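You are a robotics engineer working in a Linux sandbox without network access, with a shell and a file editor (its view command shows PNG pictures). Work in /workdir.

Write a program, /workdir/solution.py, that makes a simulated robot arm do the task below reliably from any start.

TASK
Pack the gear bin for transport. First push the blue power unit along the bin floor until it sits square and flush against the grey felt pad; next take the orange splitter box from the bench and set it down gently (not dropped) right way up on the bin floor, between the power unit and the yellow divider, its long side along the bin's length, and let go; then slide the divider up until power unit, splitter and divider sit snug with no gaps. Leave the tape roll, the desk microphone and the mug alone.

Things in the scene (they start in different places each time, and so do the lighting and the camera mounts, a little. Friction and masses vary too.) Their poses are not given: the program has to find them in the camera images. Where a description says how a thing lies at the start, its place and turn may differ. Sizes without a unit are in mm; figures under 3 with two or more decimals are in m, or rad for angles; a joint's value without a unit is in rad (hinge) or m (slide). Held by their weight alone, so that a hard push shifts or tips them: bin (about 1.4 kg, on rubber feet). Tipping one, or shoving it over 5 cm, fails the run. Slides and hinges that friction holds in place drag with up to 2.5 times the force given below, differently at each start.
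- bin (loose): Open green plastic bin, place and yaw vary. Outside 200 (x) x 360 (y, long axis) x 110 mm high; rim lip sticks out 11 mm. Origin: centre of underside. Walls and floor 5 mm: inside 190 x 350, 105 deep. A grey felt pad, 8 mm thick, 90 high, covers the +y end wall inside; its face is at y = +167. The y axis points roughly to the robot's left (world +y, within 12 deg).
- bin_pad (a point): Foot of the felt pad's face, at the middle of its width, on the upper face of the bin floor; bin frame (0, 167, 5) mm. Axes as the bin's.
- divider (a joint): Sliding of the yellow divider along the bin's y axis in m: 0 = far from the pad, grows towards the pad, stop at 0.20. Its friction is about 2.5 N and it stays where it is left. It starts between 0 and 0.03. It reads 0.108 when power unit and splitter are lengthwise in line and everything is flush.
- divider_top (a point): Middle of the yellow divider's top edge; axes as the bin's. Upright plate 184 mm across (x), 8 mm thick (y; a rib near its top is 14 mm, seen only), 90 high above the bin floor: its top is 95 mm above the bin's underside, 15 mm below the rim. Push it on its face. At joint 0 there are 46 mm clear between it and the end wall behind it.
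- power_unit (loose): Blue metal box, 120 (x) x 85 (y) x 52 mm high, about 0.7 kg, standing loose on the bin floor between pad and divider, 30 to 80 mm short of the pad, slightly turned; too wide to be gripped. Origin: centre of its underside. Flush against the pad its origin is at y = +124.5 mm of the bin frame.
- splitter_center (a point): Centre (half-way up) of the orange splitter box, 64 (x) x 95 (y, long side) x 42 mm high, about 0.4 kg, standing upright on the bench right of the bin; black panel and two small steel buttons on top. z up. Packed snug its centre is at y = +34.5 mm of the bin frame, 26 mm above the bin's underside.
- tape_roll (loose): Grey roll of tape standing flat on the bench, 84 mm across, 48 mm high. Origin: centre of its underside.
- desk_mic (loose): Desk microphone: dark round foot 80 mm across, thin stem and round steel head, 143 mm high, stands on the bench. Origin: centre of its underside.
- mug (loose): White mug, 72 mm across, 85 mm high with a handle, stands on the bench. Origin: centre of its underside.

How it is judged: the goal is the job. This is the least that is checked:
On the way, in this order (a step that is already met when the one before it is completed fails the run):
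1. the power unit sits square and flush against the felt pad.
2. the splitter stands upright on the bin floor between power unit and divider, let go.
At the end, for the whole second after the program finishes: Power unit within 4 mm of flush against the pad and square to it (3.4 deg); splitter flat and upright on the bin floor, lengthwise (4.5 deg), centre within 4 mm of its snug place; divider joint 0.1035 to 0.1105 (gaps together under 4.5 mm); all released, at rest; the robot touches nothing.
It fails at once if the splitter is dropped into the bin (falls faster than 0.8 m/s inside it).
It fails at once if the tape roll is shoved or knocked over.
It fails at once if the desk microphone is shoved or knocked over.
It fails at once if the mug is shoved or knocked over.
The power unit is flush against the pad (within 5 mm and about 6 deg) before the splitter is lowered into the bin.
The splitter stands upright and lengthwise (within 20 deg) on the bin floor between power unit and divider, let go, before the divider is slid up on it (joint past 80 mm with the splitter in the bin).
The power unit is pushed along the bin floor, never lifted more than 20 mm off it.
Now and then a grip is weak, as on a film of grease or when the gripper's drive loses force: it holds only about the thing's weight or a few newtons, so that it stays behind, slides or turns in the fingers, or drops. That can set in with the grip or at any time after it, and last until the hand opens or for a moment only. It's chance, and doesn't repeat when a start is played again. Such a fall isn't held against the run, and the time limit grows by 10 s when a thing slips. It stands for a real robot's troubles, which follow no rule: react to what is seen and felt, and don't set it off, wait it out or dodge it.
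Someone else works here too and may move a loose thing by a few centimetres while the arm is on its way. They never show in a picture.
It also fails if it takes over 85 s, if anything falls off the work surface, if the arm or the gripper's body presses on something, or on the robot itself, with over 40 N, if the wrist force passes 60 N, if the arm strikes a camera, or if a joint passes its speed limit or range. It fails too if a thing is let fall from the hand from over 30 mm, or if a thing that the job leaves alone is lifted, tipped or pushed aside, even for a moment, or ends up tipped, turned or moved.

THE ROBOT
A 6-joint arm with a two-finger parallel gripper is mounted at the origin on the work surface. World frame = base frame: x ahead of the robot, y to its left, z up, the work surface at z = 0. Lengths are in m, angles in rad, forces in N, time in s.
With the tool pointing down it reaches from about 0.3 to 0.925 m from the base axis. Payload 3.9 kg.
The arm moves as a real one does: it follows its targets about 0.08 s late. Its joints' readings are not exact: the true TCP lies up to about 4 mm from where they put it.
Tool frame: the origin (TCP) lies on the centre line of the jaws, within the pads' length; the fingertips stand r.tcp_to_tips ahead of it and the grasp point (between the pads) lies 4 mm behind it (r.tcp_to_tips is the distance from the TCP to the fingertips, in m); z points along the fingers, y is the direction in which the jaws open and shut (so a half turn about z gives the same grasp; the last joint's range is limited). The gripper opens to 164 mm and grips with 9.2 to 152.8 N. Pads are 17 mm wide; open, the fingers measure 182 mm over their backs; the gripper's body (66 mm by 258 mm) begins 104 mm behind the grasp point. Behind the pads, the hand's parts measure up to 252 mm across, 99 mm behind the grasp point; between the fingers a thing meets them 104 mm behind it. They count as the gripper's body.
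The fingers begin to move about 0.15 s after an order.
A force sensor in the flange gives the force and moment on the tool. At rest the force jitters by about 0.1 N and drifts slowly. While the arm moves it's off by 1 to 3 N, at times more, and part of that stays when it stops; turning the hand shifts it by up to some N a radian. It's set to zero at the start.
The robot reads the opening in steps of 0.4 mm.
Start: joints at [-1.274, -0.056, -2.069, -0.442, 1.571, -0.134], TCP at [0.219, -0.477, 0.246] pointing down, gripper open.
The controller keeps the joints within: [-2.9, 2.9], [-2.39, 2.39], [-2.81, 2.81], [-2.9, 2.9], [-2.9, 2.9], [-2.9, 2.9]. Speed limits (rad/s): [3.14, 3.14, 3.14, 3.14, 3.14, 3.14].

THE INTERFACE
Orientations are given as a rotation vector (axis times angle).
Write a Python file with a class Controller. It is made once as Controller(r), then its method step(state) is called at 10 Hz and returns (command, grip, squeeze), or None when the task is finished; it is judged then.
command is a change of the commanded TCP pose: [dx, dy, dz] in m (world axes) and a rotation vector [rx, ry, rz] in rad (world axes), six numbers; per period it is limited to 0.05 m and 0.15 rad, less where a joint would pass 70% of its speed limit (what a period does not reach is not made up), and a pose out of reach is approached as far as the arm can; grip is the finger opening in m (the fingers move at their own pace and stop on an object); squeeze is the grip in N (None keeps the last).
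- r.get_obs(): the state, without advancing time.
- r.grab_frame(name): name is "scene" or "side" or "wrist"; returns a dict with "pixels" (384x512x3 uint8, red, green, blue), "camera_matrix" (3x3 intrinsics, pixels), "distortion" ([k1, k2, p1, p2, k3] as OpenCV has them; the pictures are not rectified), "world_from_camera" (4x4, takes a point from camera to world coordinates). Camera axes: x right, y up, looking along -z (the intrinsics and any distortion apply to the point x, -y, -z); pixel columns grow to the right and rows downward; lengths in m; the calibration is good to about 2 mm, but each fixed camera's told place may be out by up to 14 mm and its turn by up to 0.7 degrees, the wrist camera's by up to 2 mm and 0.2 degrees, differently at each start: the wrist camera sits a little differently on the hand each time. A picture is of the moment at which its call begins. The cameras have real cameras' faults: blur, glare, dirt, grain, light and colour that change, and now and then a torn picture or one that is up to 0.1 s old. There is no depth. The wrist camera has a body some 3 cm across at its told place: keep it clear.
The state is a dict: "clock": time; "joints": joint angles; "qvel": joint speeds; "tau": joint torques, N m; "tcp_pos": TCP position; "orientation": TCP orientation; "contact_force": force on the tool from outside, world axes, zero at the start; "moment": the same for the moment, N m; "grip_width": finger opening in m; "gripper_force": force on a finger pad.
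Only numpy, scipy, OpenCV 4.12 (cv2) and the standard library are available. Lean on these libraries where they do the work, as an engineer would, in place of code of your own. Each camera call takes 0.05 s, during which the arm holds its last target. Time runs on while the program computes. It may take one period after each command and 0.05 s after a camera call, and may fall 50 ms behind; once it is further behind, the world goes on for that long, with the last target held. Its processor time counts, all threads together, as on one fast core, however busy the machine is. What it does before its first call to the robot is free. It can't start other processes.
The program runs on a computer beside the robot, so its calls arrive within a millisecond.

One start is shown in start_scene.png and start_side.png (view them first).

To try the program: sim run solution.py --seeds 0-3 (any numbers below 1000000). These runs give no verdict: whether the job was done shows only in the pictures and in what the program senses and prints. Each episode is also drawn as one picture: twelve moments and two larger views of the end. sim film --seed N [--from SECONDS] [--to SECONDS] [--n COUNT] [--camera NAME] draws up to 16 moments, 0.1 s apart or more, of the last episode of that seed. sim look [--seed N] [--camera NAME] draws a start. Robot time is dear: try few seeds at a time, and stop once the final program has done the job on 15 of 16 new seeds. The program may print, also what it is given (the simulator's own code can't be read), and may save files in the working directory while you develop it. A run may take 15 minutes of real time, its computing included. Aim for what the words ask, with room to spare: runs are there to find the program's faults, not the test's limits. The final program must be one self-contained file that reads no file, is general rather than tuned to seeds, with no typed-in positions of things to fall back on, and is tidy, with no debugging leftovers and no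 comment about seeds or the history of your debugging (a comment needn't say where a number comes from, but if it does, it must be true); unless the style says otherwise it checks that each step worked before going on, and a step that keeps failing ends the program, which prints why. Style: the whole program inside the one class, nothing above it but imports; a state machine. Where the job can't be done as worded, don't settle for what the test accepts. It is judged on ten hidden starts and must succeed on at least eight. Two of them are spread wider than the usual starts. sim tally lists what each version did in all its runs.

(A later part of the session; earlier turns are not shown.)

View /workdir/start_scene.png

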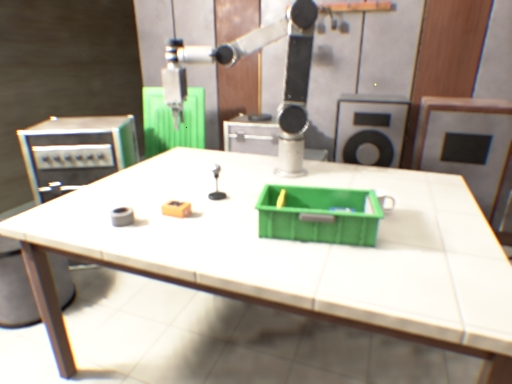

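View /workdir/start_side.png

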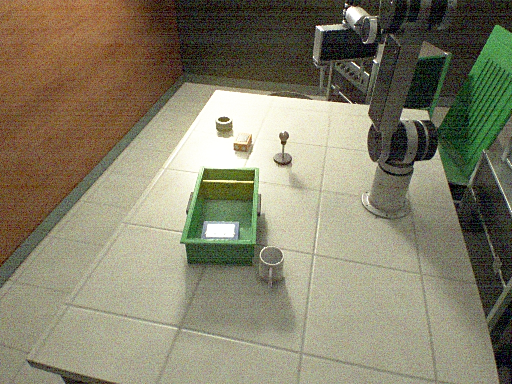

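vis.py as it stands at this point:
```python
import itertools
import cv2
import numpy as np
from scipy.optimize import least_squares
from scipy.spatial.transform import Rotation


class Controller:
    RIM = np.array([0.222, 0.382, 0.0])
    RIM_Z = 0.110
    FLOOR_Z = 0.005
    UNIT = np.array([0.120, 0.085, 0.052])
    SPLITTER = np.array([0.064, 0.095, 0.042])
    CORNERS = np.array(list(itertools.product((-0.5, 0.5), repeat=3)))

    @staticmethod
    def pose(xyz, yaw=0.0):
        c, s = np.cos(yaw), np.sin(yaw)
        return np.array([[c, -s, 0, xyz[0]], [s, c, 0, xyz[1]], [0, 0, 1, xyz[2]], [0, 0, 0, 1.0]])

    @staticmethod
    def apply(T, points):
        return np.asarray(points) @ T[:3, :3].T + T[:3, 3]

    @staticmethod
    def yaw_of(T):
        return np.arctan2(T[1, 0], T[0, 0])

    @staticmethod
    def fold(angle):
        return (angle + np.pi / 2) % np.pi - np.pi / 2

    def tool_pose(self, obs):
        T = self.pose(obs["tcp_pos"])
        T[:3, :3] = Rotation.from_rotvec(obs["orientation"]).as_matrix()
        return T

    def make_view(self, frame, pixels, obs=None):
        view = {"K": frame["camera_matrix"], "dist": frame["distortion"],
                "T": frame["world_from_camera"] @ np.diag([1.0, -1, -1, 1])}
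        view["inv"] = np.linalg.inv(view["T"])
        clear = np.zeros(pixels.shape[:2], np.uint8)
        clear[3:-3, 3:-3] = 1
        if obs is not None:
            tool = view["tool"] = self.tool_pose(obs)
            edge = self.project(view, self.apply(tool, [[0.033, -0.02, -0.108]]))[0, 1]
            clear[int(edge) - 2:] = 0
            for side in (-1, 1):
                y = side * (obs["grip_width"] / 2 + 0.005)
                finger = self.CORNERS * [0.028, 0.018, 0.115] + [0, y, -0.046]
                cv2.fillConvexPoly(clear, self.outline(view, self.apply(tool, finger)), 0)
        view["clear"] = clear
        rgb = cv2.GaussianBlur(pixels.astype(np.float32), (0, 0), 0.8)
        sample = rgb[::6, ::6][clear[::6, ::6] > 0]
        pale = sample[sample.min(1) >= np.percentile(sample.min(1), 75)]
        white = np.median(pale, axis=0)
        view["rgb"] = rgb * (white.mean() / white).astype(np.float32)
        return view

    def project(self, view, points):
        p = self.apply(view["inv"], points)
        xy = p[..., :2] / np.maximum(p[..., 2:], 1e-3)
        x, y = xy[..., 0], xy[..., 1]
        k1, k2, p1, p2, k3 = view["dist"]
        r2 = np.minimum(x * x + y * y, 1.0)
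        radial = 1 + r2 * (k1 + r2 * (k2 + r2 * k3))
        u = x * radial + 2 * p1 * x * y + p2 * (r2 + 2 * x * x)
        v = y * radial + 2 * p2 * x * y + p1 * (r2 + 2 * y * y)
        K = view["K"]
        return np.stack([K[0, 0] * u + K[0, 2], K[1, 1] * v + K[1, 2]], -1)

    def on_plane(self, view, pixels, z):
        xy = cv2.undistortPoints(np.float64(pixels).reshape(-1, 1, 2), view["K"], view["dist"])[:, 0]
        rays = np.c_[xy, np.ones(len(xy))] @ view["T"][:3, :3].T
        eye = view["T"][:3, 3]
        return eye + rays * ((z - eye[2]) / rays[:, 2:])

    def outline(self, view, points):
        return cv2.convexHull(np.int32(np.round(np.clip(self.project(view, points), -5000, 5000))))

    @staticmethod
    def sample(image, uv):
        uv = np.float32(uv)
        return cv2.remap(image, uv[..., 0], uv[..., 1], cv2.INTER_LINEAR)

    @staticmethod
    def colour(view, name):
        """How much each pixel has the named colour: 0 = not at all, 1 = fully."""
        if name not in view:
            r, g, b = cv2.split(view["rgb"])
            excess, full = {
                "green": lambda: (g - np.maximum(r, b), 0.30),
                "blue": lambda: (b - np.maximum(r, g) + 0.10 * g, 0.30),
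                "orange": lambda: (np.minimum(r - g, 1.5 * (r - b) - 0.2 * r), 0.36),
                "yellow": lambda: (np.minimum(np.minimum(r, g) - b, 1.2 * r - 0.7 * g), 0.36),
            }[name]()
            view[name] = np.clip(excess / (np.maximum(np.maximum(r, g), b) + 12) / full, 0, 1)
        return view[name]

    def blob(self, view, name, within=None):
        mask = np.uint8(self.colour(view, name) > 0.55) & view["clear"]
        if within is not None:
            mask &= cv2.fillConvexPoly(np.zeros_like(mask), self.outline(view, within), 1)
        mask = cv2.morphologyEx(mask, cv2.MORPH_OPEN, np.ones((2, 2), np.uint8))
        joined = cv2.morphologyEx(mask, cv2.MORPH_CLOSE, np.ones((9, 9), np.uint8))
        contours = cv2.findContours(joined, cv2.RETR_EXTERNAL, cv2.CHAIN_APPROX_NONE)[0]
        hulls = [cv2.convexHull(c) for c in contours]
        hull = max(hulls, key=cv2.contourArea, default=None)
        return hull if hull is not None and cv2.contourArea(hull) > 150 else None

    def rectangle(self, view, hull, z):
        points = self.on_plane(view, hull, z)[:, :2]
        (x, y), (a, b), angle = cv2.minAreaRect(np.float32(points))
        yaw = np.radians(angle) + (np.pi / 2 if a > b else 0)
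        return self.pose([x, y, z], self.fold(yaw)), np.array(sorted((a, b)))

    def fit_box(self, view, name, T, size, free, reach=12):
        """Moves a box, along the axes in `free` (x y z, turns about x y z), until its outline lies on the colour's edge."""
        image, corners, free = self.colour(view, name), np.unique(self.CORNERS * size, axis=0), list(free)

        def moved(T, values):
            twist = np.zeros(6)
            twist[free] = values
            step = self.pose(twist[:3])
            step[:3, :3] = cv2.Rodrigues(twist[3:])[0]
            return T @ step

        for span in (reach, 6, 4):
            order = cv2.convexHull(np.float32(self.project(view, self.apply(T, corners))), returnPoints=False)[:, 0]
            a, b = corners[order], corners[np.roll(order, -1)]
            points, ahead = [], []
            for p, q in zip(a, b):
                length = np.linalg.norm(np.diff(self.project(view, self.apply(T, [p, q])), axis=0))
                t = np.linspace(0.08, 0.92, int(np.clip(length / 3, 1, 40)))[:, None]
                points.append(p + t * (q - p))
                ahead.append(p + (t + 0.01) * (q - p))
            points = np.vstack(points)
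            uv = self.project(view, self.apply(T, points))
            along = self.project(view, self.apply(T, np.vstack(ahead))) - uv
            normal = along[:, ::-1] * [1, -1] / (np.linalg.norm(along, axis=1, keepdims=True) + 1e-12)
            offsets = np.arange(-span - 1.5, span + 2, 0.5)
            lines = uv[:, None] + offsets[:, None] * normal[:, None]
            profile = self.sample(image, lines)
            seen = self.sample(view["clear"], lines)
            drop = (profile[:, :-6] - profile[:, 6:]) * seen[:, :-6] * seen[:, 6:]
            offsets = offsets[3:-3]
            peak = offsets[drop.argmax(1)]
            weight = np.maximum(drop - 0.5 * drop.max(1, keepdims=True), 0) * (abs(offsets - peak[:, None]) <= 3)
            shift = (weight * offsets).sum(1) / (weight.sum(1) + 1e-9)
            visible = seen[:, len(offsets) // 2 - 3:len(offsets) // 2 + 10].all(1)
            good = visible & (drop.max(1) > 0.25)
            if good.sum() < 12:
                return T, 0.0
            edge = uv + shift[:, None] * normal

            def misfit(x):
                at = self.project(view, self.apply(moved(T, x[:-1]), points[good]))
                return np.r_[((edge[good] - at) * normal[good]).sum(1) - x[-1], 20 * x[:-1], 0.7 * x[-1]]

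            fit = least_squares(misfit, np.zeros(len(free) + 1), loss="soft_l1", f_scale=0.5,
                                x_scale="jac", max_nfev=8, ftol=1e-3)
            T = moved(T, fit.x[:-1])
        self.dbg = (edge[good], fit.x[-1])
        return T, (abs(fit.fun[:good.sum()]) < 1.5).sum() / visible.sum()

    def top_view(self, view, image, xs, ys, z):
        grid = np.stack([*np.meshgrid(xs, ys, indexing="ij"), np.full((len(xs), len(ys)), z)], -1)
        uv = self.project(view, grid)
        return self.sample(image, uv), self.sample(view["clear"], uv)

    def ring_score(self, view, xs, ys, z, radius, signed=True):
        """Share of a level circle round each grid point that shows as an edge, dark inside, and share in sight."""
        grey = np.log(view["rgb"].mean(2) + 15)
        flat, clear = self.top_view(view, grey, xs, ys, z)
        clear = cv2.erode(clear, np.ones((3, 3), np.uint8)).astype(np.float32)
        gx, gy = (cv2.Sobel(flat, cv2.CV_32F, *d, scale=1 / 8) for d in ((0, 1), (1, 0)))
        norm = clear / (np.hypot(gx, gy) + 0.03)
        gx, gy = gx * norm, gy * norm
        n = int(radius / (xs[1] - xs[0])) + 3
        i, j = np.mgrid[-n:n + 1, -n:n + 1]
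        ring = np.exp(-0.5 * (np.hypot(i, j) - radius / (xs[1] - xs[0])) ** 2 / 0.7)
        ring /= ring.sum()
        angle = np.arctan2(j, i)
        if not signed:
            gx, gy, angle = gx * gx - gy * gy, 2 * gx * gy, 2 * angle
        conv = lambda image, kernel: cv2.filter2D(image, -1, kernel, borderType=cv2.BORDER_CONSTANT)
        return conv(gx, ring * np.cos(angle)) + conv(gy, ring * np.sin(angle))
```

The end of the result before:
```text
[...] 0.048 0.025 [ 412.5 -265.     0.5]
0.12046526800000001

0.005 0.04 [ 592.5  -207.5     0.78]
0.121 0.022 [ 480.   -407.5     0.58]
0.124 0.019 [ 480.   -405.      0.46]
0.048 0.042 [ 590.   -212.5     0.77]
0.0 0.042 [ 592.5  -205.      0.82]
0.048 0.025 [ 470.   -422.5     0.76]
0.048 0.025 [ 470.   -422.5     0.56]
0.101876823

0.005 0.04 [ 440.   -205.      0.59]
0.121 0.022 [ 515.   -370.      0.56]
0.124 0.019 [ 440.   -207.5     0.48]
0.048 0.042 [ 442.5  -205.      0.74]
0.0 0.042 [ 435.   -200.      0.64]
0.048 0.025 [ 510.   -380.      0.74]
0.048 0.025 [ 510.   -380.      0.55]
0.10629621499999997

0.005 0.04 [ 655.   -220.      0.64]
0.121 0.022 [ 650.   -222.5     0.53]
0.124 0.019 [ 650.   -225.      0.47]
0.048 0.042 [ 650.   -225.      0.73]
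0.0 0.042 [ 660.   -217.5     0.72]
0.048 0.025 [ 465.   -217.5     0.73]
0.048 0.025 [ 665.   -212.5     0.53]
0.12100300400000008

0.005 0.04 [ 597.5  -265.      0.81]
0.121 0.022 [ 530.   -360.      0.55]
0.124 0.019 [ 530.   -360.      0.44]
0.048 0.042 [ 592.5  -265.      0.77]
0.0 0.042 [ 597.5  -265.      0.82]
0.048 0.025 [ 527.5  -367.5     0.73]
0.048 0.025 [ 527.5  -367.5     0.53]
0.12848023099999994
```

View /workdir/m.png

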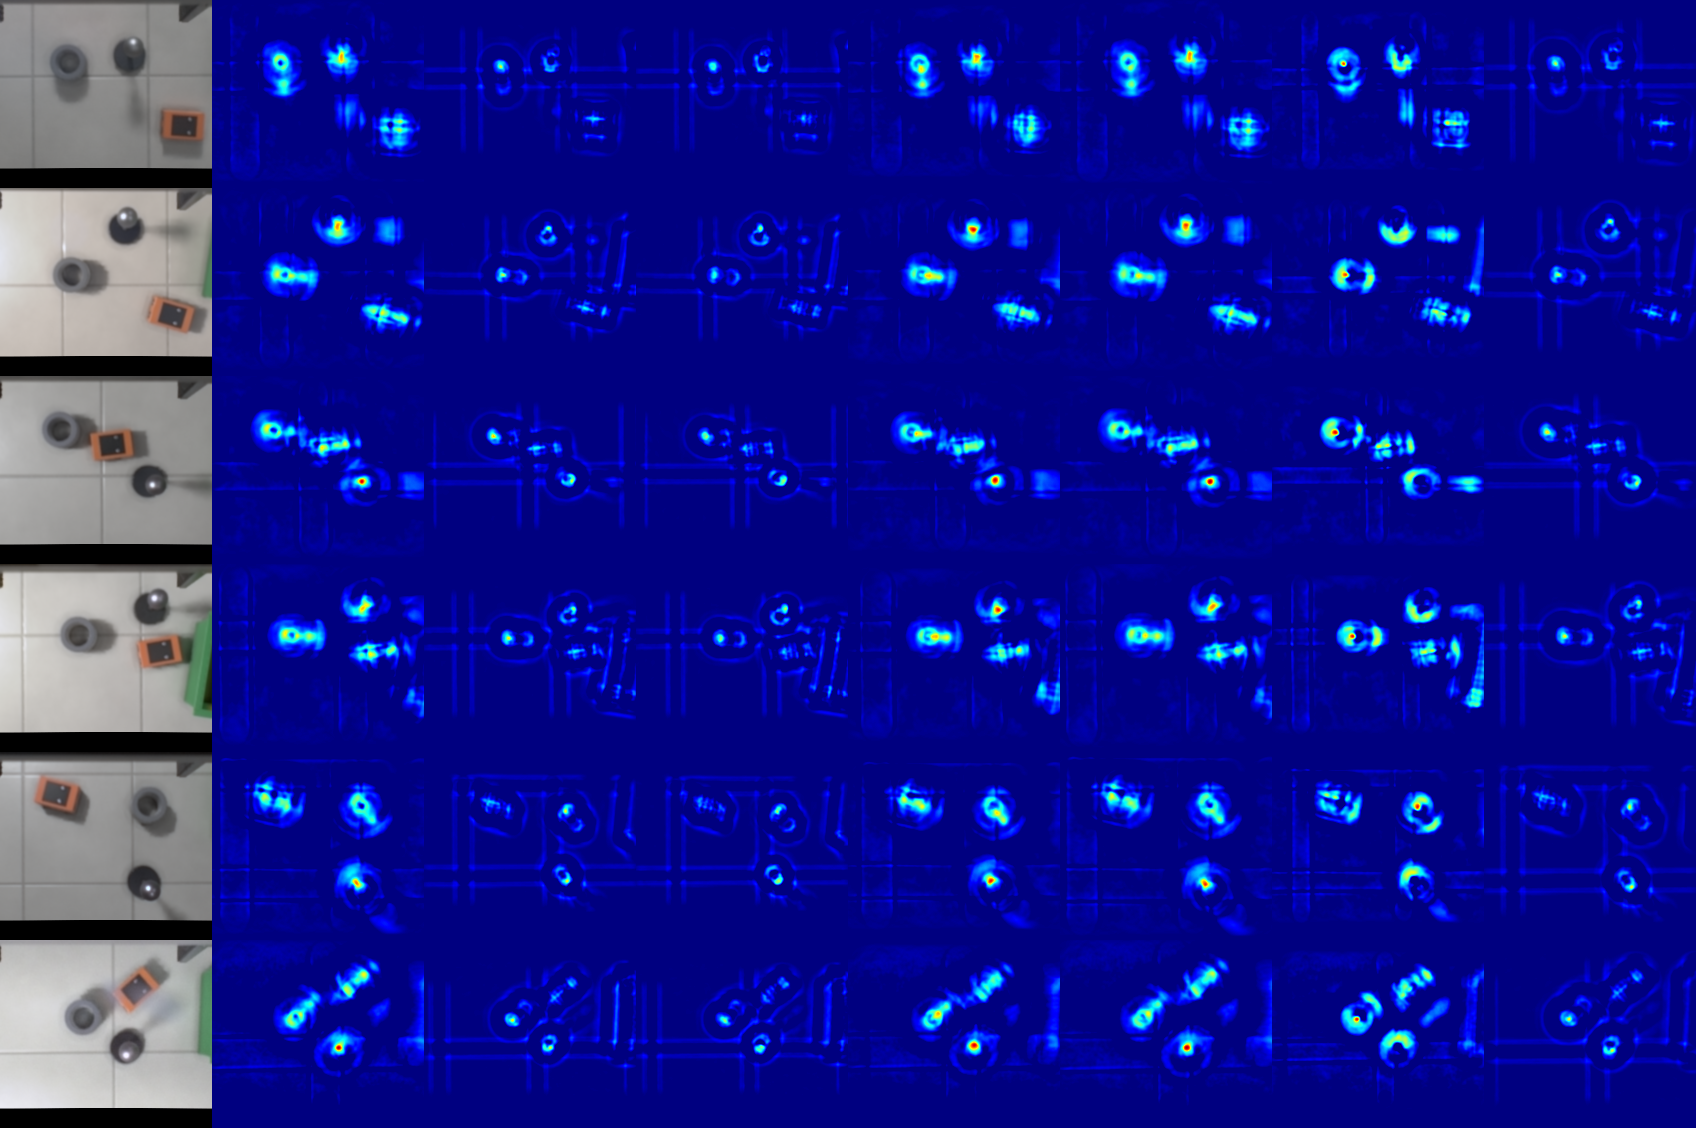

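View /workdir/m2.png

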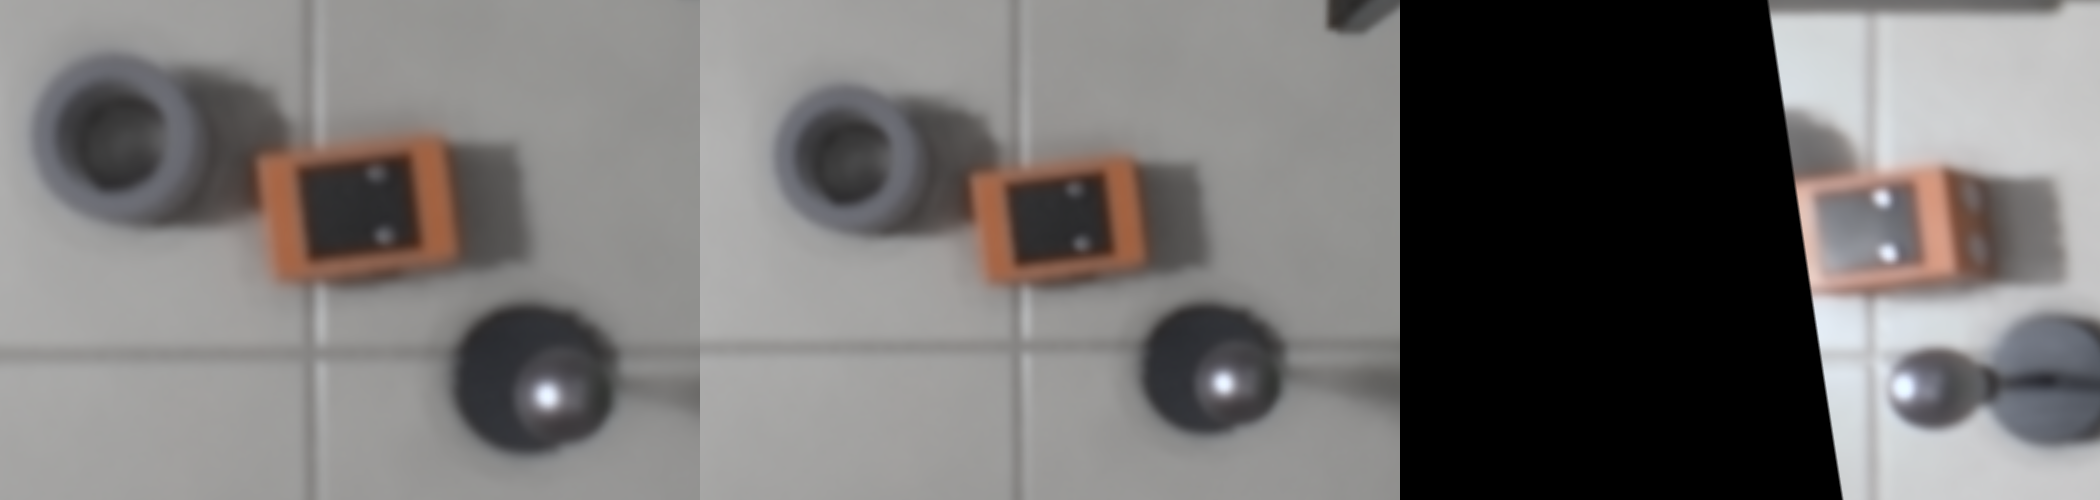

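```bash
cd /workdir; cat > solution.py <<'E'
import itertools

import cv2
import numpy as np
from scipy.optimize import least_squares
from scipy.spatial.transform import Rotation


class Controller:
    """Packs the gear bin.

    A state machine: each state is a generator that yields one command per period and returns the name of
    the next state. Every action leads back to `inspect`, which looks into the bin, so checking that action,
    and picks the first part of the job that is still open. Poses are 4x4 matrices of a box's centre, in m.
    """

    # The things.
    RIM = np.array([0.222, 0.382, 0.0])
    RIM_Z = 0.110
    FLOOR_Z = 0.005
    INSIDE = np.array([0.190, 0.350, 0.105])
    PAD_Y = 0.167
    UNIT = np.array([0.120, 0.085, 0.052])
    SPLITTER = np.array([0.064, 0.095, 0.042])
    DIVIDER = np.array([0.184, 0.008, 0.090])
    DIVIDER_ZERO_Y = -0.125
    DIVIDER_SNUG = 0.108
    MIC_HEIGHT, MIC_FOOT, MIC_HEAD = 0.143, 0.040, 0.022
    TAPE_HEIGHT, TAPE_RADIUS, TAPE_HOLE = 0.048, 0.042, 0.025
    CORNERS = np.array(list(itertools.product((-0.5, 0.5), repeat=3)))

    # The hand.
    FULL_OPENING = 0.164
    PAD_WIDTH, FINGER_THICKNESS = 0.017, 0.009
    BODY_HALF = np.array([0.033, 0.129])
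    BODY_ABOVE_TCP = 0.103
    CAMERA_OFFSET = np.array([0.069, -0.021])
    SQUEEZE = 70.0

    # Heights of the TCP, and how often a state may be entered.
    SAFE_Z, INSPECT_Z, SURVEY_Z = 0.165, 0.325, 0.42
    TRIES = {"find_bin": 3, "push_unit": 4, "find_splitter": 8, "grasp": 7, "slide_divider": 4}

    def __init__(self, r):
        self.r = r
        self.obs = r.get_obs()
        self.target = self.tool_pose(self.obs)
        self.opening, self.squeeze = self.FULL_OPENING, self.SQUEEZE
        self.bin = self.unit = self.divider = self.splitter = self.mic = self.tape = None
        self.last_seen = None
        self.visits = {}
        self.state = "find_bin"
        self.running = self.find_bin()

    def step(self, state):
        self.obs = state
        while self.state is not None:
            try:
                return next(self.running)
            except StopIteration as result:
                self.enter(result.value)
        return None

    def enter(self, name):
        self.visits[name] = self.visits.get(name, 0) + 1
        if self.visits[name] > self.TRIES.get(name, 20):
            name = self.give_up(f"'{name}' keeps failing")
        self.state = name
        if name is not None:
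            self.running = getattr(self, name)()

    def say(self, text):
        print(f"{self.obs['clock']:5.1f} s {self.state}: {text}")

    def give_up(self, why):
        self.say(f"giving up: {why}")
        return None

    # ------------------------------------------------------------------ states

    def find_bin(self):
        """Rough place of the bin: the patch within reach that both fixed cameras see as green."""
        yield from self.wait(1)
        xs = ys = np.arange(-1.0, 1.0, 0.01)
        green = np.hypot(*np.meshgrid(xs, ys)) < 0.925
        for name in ("scene", "side"):
            view = self.capture(name)
            green &= self.top_view(view, self.colour(view, "green"), xs, ys, 0.08)[0] > 0.4
        green = cv2.morphologyEx(np.uint8(green), cv2.MORPH_CLOSE, np.ones((7, 7), np.uint8))
        count, _, stats, centres = cv2.connectedComponentsWithStats(green)
        if count < 2 or stats[1:, cv2.CC_STAT_AREA].max() < 150:
            self.say("no green bin in sight")
            return "find_bin"
        column, row = centres[1 + stats[1:, cv2.CC_STAT_AREA].argmax()]
        self.bin = self.pose([xs[0] + 0.01 * row, ys[0] + 0.01 * column, 0])
        return "inspect"

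    def inspect(self):
        """Measures everything in the bin from above and chooses what to do next."""
        for attempt in range(4):
            yield from self.travel(self.viewpoint(self.bin[:2, 3], self.INSPECT_Z + 0.04 * attempt,
                                                  self.yaw_of(self.bin)))
            view = yield from self.look()
            if self.measure_bin(view) and self.measure_contents(view):
                break
        else:
            return self.give_up("cannot make out the bin, the power unit and the divider")
        _, y, turn = self.in_bin(self.unit)
        gap = self.PAD_Y - self.UNIT[1] / 2 - y
        self.say(f"power unit {gap * 1e3:.1f} mm from the pad, turned {np.degrees(turn):.1f} deg; "
                 f"divider at {self.divider * 1e3:.1f} mm")
        self.splitter = self.measure_splitter(view, self.bin_corners())
        if self.splitter is None:
            flush = gap < 0.0028 and abs(turn) < np.radians(2.2)
            return "find_splitter" if flush else "push_unit"
        x, y, turn = self.in_bin(self.splitter)
        self.say(f"splitter at ({x * 1e3:.1f}, {y * 1e3:.1f}) mm, turned {np.degrees(turn):.1f} deg")
        between = self.DIVIDER_ZERO_Y + self.divider < y < self.in_bin(self.unit)[1] - 0.085
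        if not (between and abs(x) < 0.004 and abs(turn) < np.radians(6)) and self.divider < 0.08:
            return "grasp"
        if self.divider < self.DIVIDER_SNUG - 0.0028:
            return "slide_divider"
        self.say("packed")
        return None

    def push_unit(self):
        """Pushes the power unit home with both fingers, spread so that they square it."""
        self.opening = 0.072
        x, y, turn = self.in_bin(self.unit)
        start = y - self.UNIT[1] / 2 - 0.06 * abs(np.sin(turn)) - 0.026
        hover = self.over_bin(x, start, self.SAFE_Z, np.pi / 2)
        yield from self.travel(hover)
        view = yield from self.look()
        seen, quality = self.fit_box(view, "blue", self.unit, self.UNIT, (0, 1, 5))
        if quality < 0.6 or np.linalg.norm(seen[:2, 3] - self.unit[:2, 3]) > 0.009:
            self.say("the power unit is not where it was")
            return "inspect"
        if (yield from self.descend(0.028, slow_from=0.075)):
            self.say("the fingers met something on the way down")
            return "inspect"
        yield from self.push(self.PAD_Y - self.UNIT[1] - self.PAD_WIDTH / 2)
        return "inspect"

    def find_splitter(self):
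        """Finds the splitter on the bench, and the microphone and the tape roll around it."""
        self.opening = self.FULL_OPENING
        spots = [self.apply(self.bin, [x, y, 0])[:2] for x, y in ((0, -0.4), (0.2, -0.4), (-0.15, -0.4), (0.2, 0))]
        if self.last_seen is not None:
            spots.insert(0, self.last_seen)
        views = []
        while spots and len(views) < 7:
            spot = spots.pop(0)
            yield from self.travel(self.viewpoint(spot, self.SURVEY_Z, 0.0))
            view = yield from self.look()
            views.append(view)
            hull = self.blob(view, "orange")
            if hull is None:
                continue
            self.last_seen = self.rectangle(view, hull, 0.03)[0][:2, 3]
            if np.linalg.norm(self.last_seen - spot) > 0.04:
                spots.insert(0, self.last_seen)
                continue
            self.splitter = self.measure_splitter(view)
            if self.splitter is not None:
                self.measure_neighbours(views[-2:])
                return "grasp"
        self.say("the splitter is not in sight")
        self.last_seen = None
        return "inspect"

    def grasp(self):
        """Takes the splitter from above, after a last look from close by."""
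        plan = self.plan_grasp()
        if plan is None:
            return self.give_up("no room for the hand at the splitter")
        offset, self.held_width, self.opening = plan
        goal = self.splitter @ offset
        yield from self.travel(self.at_height(goal, self.SAFE_Z))
        if (yield from self.descend(goal[2, 3] + 0.075, slow_from=0.0)):
            return "find_splitter"
        view = yield from self.look()
        seen, quality = self.fit_box(view, "orange", self.splitter, self.SPLITTER, (0, 1, 5))
        shift = np.linalg.norm(seen[:2, 3] - self.splitter[:2, 3])
        self.say(f"close look {shift * 1e3:.1f} {quality:.2f}")
        if quality < 0.5 or shift > 0.009:
            self.say("the splitter is not where it was")
            return "find_splitter"
        self.splitter = seen
        goal = seen @ offset
        yield from self.move(self.at_height(goal, self.target[2, 3] - 0.005))
        if (yield from self.descend(goal[2, 3], slow_from=goal[2, 3] + 0.045)):
            self.say("the fingers met something on the way down")
            return "find_splitter"
        self.release_opening = min(self.opening, self.held_width + 0.014)
        yield from self.set_fingers(0.0, self.SQUEEZE)
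        if abs(self.obs["grip_width"] - self.held_width) > 0.005:
            self.say(f"the fingers closed to {self.obs['grip_width'] * 1e3:.0f} mm")
            yield from self.set_fingers(plan[2])
            return "find_splitter"
        self.in_hand = np.linalg.inv(self.tool_pose(self.obs)) @ self.splitter
        self.in_hand[1, 3] = 0.0
        view = yield from self.look(0)
        self.in_hand = self.measure_in_hand(view, (0, 1, 5))[0]
        return "carry"

    def carry(self):
        """Lifts the splitter, checking that it comes along, and brings it over its place."""
        start = self.target.copy()
        yield from self.move(self.at_height(start, start[2, 3] + 0.02), speed=0.1)
        view = yield from self.look(1)
        slip = self.slip(view)
        if slip > 0.004 or not self.holding():
            self.say(f"the splitter slipped {slip * 1e3:.0f} mm on lifting")
            yield from self.set_down(start[2, 3], slow_from=1.0)
            return "find_splitter"
        goal = self.placing_pose()
        height = self.carrying_height(goal)
        for waypoint in (self.at_height(start, height), self.at_height(goal, height)):
            if (yield from self.move(waypoint, speed=0.3, stop=lambda: not self.holding())):
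                return "dropped"
        return "place"

    def place(self):
        """Aims again with the splitter over the bin, lowers it until the floor bears it and lets go."""
        view = yield from self.look()
        if not self.holding():
            return "dropped"
        slip = self.slip(view)
        self.say(f"slip {slip * 1e3:.1f}")
        self.follow_bin(view)
        goal = self.placing_pose()
        yield from self.move(self.at_height(goal, self.target[2, 3] - 0.005))
        yield from self.set_down(goal[2, 3], slow_from=goal[2, 3] + 0.03)
        self.last_seen = None
        return "inspect"

    def dropped(self):
        self.say("the splitter fell out of the hand")
        self.last_seen = self.target[:2, 3].copy()
        self.opening = self.FULL_OPENING if self.target[2, 3] > self.SAFE_Z else self.release_opening
        yield from self.wait(1)
        return "inspect"

    def slide_divider(self):
        """Reaches in behind the divider and pushes it up until everything is snug."""
        self.opening = 0.05
        back = self.DIVIDER_ZERO_Y + self.divider - self.DIVIDER[1] / 2
        start = max((back - self.INSIDE[1] / 2) / 2, back - 0.025)
        yield from self.travel(self.over_bin(0.0, start, self.SAFE_Z, np.pi / 2))
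        view = yield from self.look()
        if self.follow_bin(view) > 0.009:
            self.say("the bin is not where it was")
            return "inspect"
        yield from self.move(self.over_bin(0.0, start, self.SAFE_Z - 0.01, np.pi / 2))
        if (yield from self.descend(0.078, slow_from=0.125)):
            self.say("the fingers met something on the way down")
            return "inspect"
        yield from self.push(self.DIVIDER_ZERO_Y + self.DIVIDER_SNUG - (self.DIVIDER[1] + self.PAD_WIDTH) / 2)
        return "inspect"

    # ------------------------------------------------------------------ motion

    def command(self, pose):
        turn = Rotation.from_matrix(pose[:3, :3] @ self.target[:3, :3].T).as_rotvec()
        change = np.r_[pose[:3, 3] - self.target[:3, 3], turn]
        self.target = pose.copy()
        return change, self.opening, self.squeeze

    def wait(self, periods):
        for _ in range(periods):
            yield self.command(self.target)

    def move(self, goal, speed=0.45, ramp=4, stop=None):
        """Straight move that speeds up and slows down over `ramp` periods. True if `stop` ended it."""
        start = self.target.copy()
        shift = goal[:3, 3] - start[:3, 3]
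        turn = Rotation.from_matrix(goal[:3, :3] @ start[:3, :3].T).as_rotvec()
        periods = max(np.linalg.norm(shift) / (0.1 * speed), np.linalg.norm(turn) / 0.14)
        for n in itertools.count(1):
            rates = np.minimum(np.minimum(np.arange(1, n + 1), np.arange(n, 0, -1)) / ramp, 1.0)
            if rates.sum() >= periods:
                break
        for share in np.cumsum(rates) / rates.sum():
            pose = self.pose(start[:3, 3] + share * shift)
            pose[:3, :3] = Rotation.from_rotvec(share * turn).as_matrix() @ start[:3, :3]
            yield self.command(pose)
            if stop is not None and stop():
                return True
        return False

    def travel(self, goal):
        """Goes to a pose above everything, first straight up if the hand is low."""
        if self.target[2, 3] < self.SAFE_Z - 0.001:
            yield from self.move(self.at_height(self.target, self.SAFE_Z), ramp=3)
        yield from self.move(goal)

    def descend(self, z, slow_from, slow=0.06, limit=9.0):
        """Lowers the hand to z. True if it met something, in which case it has stopped pressing."""
        rest = self.obs["contact_force"][2]
        for height, speed, ramp in ((max(z, slow_from), 0.3, 4), (z, slow, 1)):
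            if height < self.target[2, 3] - 1e-4 and (yield from self.move(
                    self.at_height(self.target, height), speed, ramp,
                    stop=lambda: self.obs["contact_force"][2] - rest > limit)):
                yield self.command(self.at_height(self.target, self.obs["tcp_pos"][2]))
                return True
        return False

    def push(self, end_y):
        """Pushes along the bin until the load rises near `end_y`, where the TCP should end, and backs off."""
        along = self.bin[:3, 1]
        yield from self.wait(1)
        rest, loads = self.obs["contact_force"], []

        def load():
            loads.append((rest - self.obs["contact_force"]) @ along)
            return loads[-1]

        def at(y):
            return self.pose((y - self.in_bin(self.target)[1]) * along) @ self.target

        if self.in_bin(self.target)[1] < end_y - 0.011:
            yield from self.move(at(end_y - 0.010), 0.07, ramp=2, stop=lambda: load() > 22)
        yield from self.wait(1)
        load()
        limit = np.clip(np.median(loads[-4:]) + 9, 13, 22)
        yield from self.move(at(end_y + 0.006), 0.012, ramp=1, stop=lambda: load() > limit)
        yield from self.wait(1)
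        self.say(f"stopped with {load():.0f} N, {(self.in_bin(self.target)[1] - end_y) * 1e3:+.1f} mm "
                 f"from the expected place")
        yield from self.move(at(self.in_bin(self.target)[1] - 0.008), 0.05, ramp=1)

    def set_fingers(self, opening, squeeze=None):
        """Orders an opening and waits until the fingers stand still."""
        self.opening, self.squeeze = opening, squeeze or self.squeeze
        yield from self.wait(2)
        for _ in range(20):
            before = self.obs["grip_width"]
            yield from self.wait(1)
            if abs(self.obs["grip_width"] - before) < 0.0005:
                break

    def set_down(self, z, slow_from):
        """Lowers the splitter until it is borne, which should be at TCP height z, and opens the hand."""
        rest = self.obs["contact_force"][2]
        if not (yield from self.descend(z + 0.006, slow_from, slow=0.04, limit=8.0)):
            yield from self.move(self.at_height(self.target, z - 0.006), 0.012, ramp=1,
                                 stop=lambda: self.obs["contact_force"][2] - rest > 6.0)
        self.say(f"set down {(self.target[2, 3] - z) * 1e3:+.1f} mm from the expected height")
        yield from self.set_fingers(self.release_opening)

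    def holding(self):
        return self.obs["grip_width"] > self.held_width - 0.006

    # ------------------------------------------------------------------ planning

    def hand_pose(self, xyz, yaw):
        return self.pose(xyz, yaw) @ np.diag([1.0, -1, -1, 1])

    def viewpoint(self, xy, z, yaw):
        """Hand pose from which xy is in the middle of the part of the wrist picture that the hand leaves free."""
        pose = self.hand_pose([*xy, z], yaw)
        pose[:2, 3] -= pose[:2, :2] @ self.CAMERA_OFFSET
        return pose

    def over_bin(self, x, y, z, turn):
        return self.hand_pose(self.apply(self.bin, [x, y, z]), self.yaw_of(self.bin) + turn)

    def in_bin(self, T):
        local = np.linalg.inv(self.bin) @ T
        return local[0, 3], local[1, 3], self.fold(self.yaw_of(local))

    def bin_corners(self):
        return self.apply(self.bin, self.CORNERS * self.INSIDE + [0, 0, self.RIM_Z - self.INSIDE[2] / 2])

    def divider_pose(self, slide):
        return self.bin @ self.pose([0, self.DIVIDER_ZERO_Y + slide, self.FLOOR_Z + self.DIVIDER[2] / 2])

    def obstacles(self):
        """Points on the upper edges of everything the hand has to keep clear of."""
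        t = np.linspace(-0.5, 0.5, 90)
        loop = np.vstack([np.c_[t, 0 * t + s, 0 * t + 0.5] for s in (-0.5, 0.5)])
        loop = np.vstack([loop, loop[:, [1, 0, 2]]])
        rim = self.bin @ self.pose([0, 0, self.RIM_Z])
        points = [self.apply(rim, loop * self.RIM), self.apply(rim, loop * self.INSIDE * [1, 1, 0]),
                  self.apply(self.unit, loop * self.UNIT),
                  self.apply(self.divider_pose(self.divider), loop * self.DIVIDER)]
        circle = np.c_[np.cos(2 * np.pi * t), np.sin(2 * np.pi * t)]
        for centre, radius, top in ((self.mic, self.MIC_HEAD, self.MIC_HEIGHT), (self.mic, self.MIC_FOOT, 0.015),
                                    (self.tape, self.TAPE_RADIUS, self.TAPE_HEIGHT)):
            if centre is not None:
                points += [np.c_[centre + share * radius * circle, 0 * t + top] for share in (1.0, 0.5)]
        return np.vstack(points)

    def clearance(self, points, hand, opening):
        """Room that the fingers and the body have on their way straight down to `hand`."""
        local = abs((points[:, :2] - hand[:2, 3]) @ hand[:2, :2])
        finger = abs(local - [0, (opening + self.FINGER_THICKNESS) / 2])
        finger -= [self.PAD_WIDTH / 2 + 0.002, self.FINGER_THICKNESS / 2]
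        under_tips = hand[2, 3] - self.r.tcp_to_tips - points[:, 2]
        under_body = hand[2, 3] + self.BODY_ABOVE_TCP - points[:, 2]
        return [np.linalg.norm(np.maximum(np.c_[beside, under], 0), axis=1).min()
                for beside, under in ((finger, under_tips), (local - self.BODY_HALF, under_body))]

    def plan_grasp(self):
        """The roomiest grasp: (hand pose in the splitter's frame, width held, opening), or None."""
        points, centre = self.obstacles(), self.splitter[:3, 3]
        bearing = np.arctan2(centre[1], centre[0])
        options = []
        for axis, slide, margin in itertools.product((0, 1), (0, -0.007, 0.007, -0.014, 0.014), (0.014, 0.009, 0.005)):
            jaws = self.splitter[:2, axis]
            yaw = np.arctan2(jaws[1], jaws[0]) + np.pi / 2
            yaw = bearing / 2 + self.fold(yaw - bearing / 2)
            hand = self.hand_pose(centre + [0, 0, 0.001], yaw) @ self.pose([slide, 0, 0])
            opening = self.SPLITTER[axis] + 2 * margin
            fingers, body = self.clearance(points, hand, opening)
            room = min(fingers, body)
            score = 2 * min(room, 0.012) + 0.3 * min(body, 0.03) + 0.8 * margin - 0.4 * abs(slide) - 0.002 * axis
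            if room > 0.002:
                options.append((score, room, np.linalg.inv(self.splitter) @ hand, self.SPLITTER[axis], opening))
        if not options:
            return None
        _, room, *plan = max(options, key=lambda option: option[0])
        self.say(f"gripping across {plan[1] * 1e3:.0f} mm with {room * 1e3:.0f} mm of room")
        return plan

    def placing_pose(self):
        """Hand pose that stands the splitter on the bin's centre line, a little short of the power unit."""
        ends_held = self.held_width > self.SPLITTER[0]
        gap = 0.024 if ends_held else 0.012
        y = self.PAD_Y - self.UNIT[1] - gap - self.SPLITTER[1] / 2
        centre = self.apply(self.bin, [0, y, self.FLOOR_Z + self.SPLITTER[2] / 2])
        yaw = self.yaw_of(self.bin)
        if not ends_held:
            yaw += np.copysign(np.pi / 2, self.yaw_of(self.target) - yaw)
        return self.hand_pose(centre, yaw) @ self.pose(-self.in_hand[:3, 3])

    def carrying_height(self, goal):
        """High enough for the splitter to pass the rim, and the microphone if that is near the way."""
        way = np.linspace(self.target[:2, 3], goal[:2, 3], 40)
        near_mic = self.mic is None or np.linalg.norm(way - self.mic, axis=1).min() < 0.11
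        return (self.MIC_HEIGHT if near_mic else self.RIM_Z) + 0.045

    # ------------------------------------------------------------------ measuring

    def look(self, settle=2):
        yield from self.wait(settle)
        return self.capture("wrist")

    def capture(self, name):
        """Median of three pictures, which removes a torn one."""
        frames = [self.r.grab_frame(name) for _ in range(3)]
        a, b, c = (frame["pixels"] for frame in frames)
        pixels = np.maximum(np.minimum(a, b), np.minimum(np.maximum(a, b), c))
        return self.make_view(frames[1], pixels, self.r.get_obs() if name == "wrist" else None)

    def measure_bin(self, view):
        hull = self.blob(view, "green")
        if hull is None:
            return False
        rim, size = self.rectangle(view, hull, self.RIM_Z)
        whole = np.all(abs(size - self.RIM[:2]) < 0.025)
        quality = 0.0
        if whole:
            rim, quality = self.fit_box(view, "green", rim, self.RIM, (0, 1, 5))
        self.bin = self.pose([*rim[:2, 3], 0], self.yaw_of(rim) if whole else self.yaw_of(self.bin))
        return quality > 0.7

    def follow_bin(self, view):
        """Corrects the bin's pose from the part of its rim in sight. Returns how far off it was."""
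        rim = self.at_height(self.bin, self.RIM_Z)
        seen, quality = self.fit_box(view, "green", rim, self.RIM, (0, 1, 5))
        self.say(f"rim {np.round((np.linalg.inv(rim) @ seen)[:2, 3] * 1e3, 1)} {quality:.2f}")
        if quality < 0.55:
            return np.inf
        self.bin = self.at_height(seen, 0.0)
        return np.linalg.norm(seen[:2, 3] - rim[:2, 3])

    def measure_contents(self, view):
        """Measures the power unit's pose and the divider's slide."""
        blue, yellow = (self.blob(view, name, self.bin_corners()) for name in ("blue", "yellow"))
        if blue is None or yellow is None:
            return False
        unit = self.rectangle(view, blue, 0.045)[0]
        unit = self.pose([*unit[:2, 3], self.FLOOR_Z + self.UNIT[2] / 2], self.fold(self.yaw_of(unit) + np.pi / 2))
        self.unit, unit_quality = self.fit_box(view, "blue", unit, self.UNIT, (0, 1, 5))
        slide = self.in_bin(self.rectangle(view, yellow, 0.06)[0])[1] - self.DIVIDER_ZERO_Y
        divider, divider_quality = self.fit_box(view, "yellow", self.divider_pose(slide), self.DIVIDER, (1,))
        self.divider = self.in_bin(divider)[1] - self.DIVIDER_ZERO_Y
        self.say(f"q {unit_quality:.2f} {divider_quality:.2f}")
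        return unit_quality > 0.55 and divider_quality > 0.3

    def measure_splitter(self, view, within=None):
        hull = self.blob(view, "orange", within)
        if hull is None:
            return None
        guess = self.rectangle(view, hull, 0.035)[0]
        x, y, _ = self.in_bin(guess)
        support = self.FLOOR_Z if abs(x) < self.INSIDE[0] / 2 and abs(y) < self.INSIDE[1] / 2 else 0.0
        pose, quality = self.fit_box(view, "orange", self.at_height(guess, support + self.SPLITTER[2] / 2),
                                     self.SPLITTER, (0, 1, 5))
        self.say(f"splitter q {quality:.2f}")
        return pose if quality > 0.5 else None

    def measure_in_hand(self, view, free):
        pose, quality = self.fit_box(view, "orange", view["tool"] @ self.in_hand, self.SPLITTER, free)
        local = np.linalg.inv(view["tool"]) @ pose
        self.say(f"in hand {np.round(local[:3, 3] * 1e3, 1)} {quality:.2f}")
        return local, quality

    def slip(self, view):
        """How far the splitter has moved in the hand since it was gripped."""
        local, quality = self.measure_in_hand(view, (0, 1, 2, 5))
        return np.linalg.norm(local[:3, 3] - self.in_hand[:3, 3]) if quality > 0.3 else np.inf

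    def measure_neighbours(self, views):
        """Finds the microphone by its round foot and head, and the tape roll by its two rims."""
        xs, ys = (self.splitter[i, 3] + np.arange(-0.33, 0.33, 0.003) for i in (0, 1))
        mic = tape = 0.0
        for view in views:
            mic = mic + self.ring_score(view, xs, ys, 0.008, self.MIC_FOOT)
            mic = mic + self.ring_score(view, xs, ys, self.MIC_HEIGHT - self.MIC_HEAD, self.MIC_HEAD, signed=False)
            tape = tape + sum(self.ring_score(view, xs, ys, self.TAPE_HEIGHT, radius)
                              for radius in (self.TAPE_RADIUS, self.TAPE_HOLE))
        grid = np.stack(np.meshgrid(xs, ys, indexing="ij"), -1)
        free = np.linalg.norm(grid - self.splitter[:2, 3], axis=2) > 0.06
        free &= np.any(abs((grid - self.bin[:2, 3]) @ self.bin[:2, :2]) > self.RIM[:2] / 2 + 0.02, axis=2)

        def best(score, taken=None):
            allowed = free if taken is None else free & (np.linalg.norm(grid - taken, axis=2) > 0.075)
            index = np.unravel_index((score * allowed).argmax(), score.shape)
            return score[index] / len(views), grid[index]

        first_mic, first_tape = best(mic), best(tape)
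        pairs = (first_mic, best(tape, first_mic[1])), (best(mic, first_tape[1]), first_tape)
        pair = max(pairs, key=lambda p: p[0][0] + p[1][0])
        self.say(f"mic, tape {pair} | {[p[0][0] + p[1][0] for p in pairs]}")
        self.mic, self.tape = (xy if score > 0.45 else None for score, xy in pair)

E
python3 - <<'E'
v=open('vis.py').read()
i=v.index('    @staticmethod\n    def pose'); j=v.index('    def make_view')
geo=v[i:j]; img=v[j:]
img=img.replace("[[0.033, -0.02, -0.108]]","[[0.032, -0.02, -0.108]]").replace("        self.dbg = (edge[good], fit.x[-1])\n","")
geo=geo.replace('''    @staticmethod
    def apply''','''    @staticmethod
    def at_height(T, z):
        T = T.copy()
        T[2, 3] = z
        return T

    @staticmethod
    def apply''')
s=open('solution.py').read()
s+="    # ------------------------------------------------------------------ pictures\n\n"+img+"\n    # ------------------------------------------------------------------ geometry\n\n"+geo.rstrip()+"\n"
open('solution.py','w').write(s)
E
cat > wrap.txt <<'E'

import pickle, time, os
Base = Controller
class Controller(Base):
    def __init__(s, r):
        s.id = 'r%d' % (time.time_ns()//1000 % 10**10); s.f = open('/workdir/d/%s.pkl' % s.id, 'wb'); print('ID', s.id)
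        super().__init__(r)
    def make_view(s, frame, pixels, obs=None):
        pickle.dump(('view', s.state, {**frame, 'pixels': pixels}, obs, {k: v for k, v in vars(s).items() if isinstance(v, (np.ndarray, float))}), s.f)
        return super().make_view(frame, pixels, obs)
    def step(s, st):
        pickle.dump(('obs', s.state, st, s.target, s.opening), s.f); s.f.flush()
        return super().step(st)
E
cat > run.sh <<'E'
#!/bin/bash
cd /workdir; cat solution.py wrap.txt $2 > dev.py; sim run dev.py --seeds $1 | tee -a runs.log
E
cat > ld.py <<'E'
import pickle,numpy as np,cv2,sys
np.set_printoptions(precision=1,suppress=True,linewidth=200)
def load(i):
    f=open(f'/workdir/d/{i}.pkl','rb');L=[]
    while True:
        try:L.append(pickle.load(f))
        except Exception:return L
if __name__=='__main__':
    L=load(sys.argv[1])
    if len(sys.argv)>2:
        for e in L:
            if e[0]=='obs' and float(sys.argv[2])<=e[2]['clock']<=float(sys.argv[3]):
                o=e[2];print(f"{o['clock']:.2f} {e[1][:8]}",o['tcp_pos']*1e3,(e[3][:3,3]-o['tcp_pos'])*1e3,o['contact_force'],o['moment']*100,f"w{o['grip_width']*1e3:.1f} g{o['gripper_force']:.1f}")
    else:
        I=[cv2.putText(e[2]['pixels'][:250,:,::-1].copy(),f"{e[3]['clock']:.1f} {e[1]}",(3,14),0,.5,(0,0,255),1) for e in L if e[0]=='view' and e[3]]
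        I+=[I[0]*0]*(-len(I)%4);cv2.imwrite('m.png',np.vstack([np.hstack(I[i:i+4]) for i in range(0,len(I),4)]))
E
chmod +x run.sh; ./run.sh 3-4
```

```text
seed 3: ran (6.5 s)
  peaks (forces smoothed over 0.04 s; joint_speed as a share of its limit): {'wrist_N': 5.52, 'joint_speed': 0.68}
  printed:
    ID r8139477556
      5.0 s inspect: giving up: cannot make out the bin, the power unit and the divider
seed 4: ran (6.6 s)
  peaks (forces smoothed over 0.04 s; joint_speed as a share of its limit): {'wrist_N': 4.7, 'joint_speed': 0.65}
  printed:
    ID r8139476790
      5.2 s inspect: giving up: cannot make out the bin, the power unit and the divider
seed 3 drawn, picture: /workdir/pics/film_9_3.png
seed 4 drawn, picture: /workdir/pics/film_9_4.png
2 run
```

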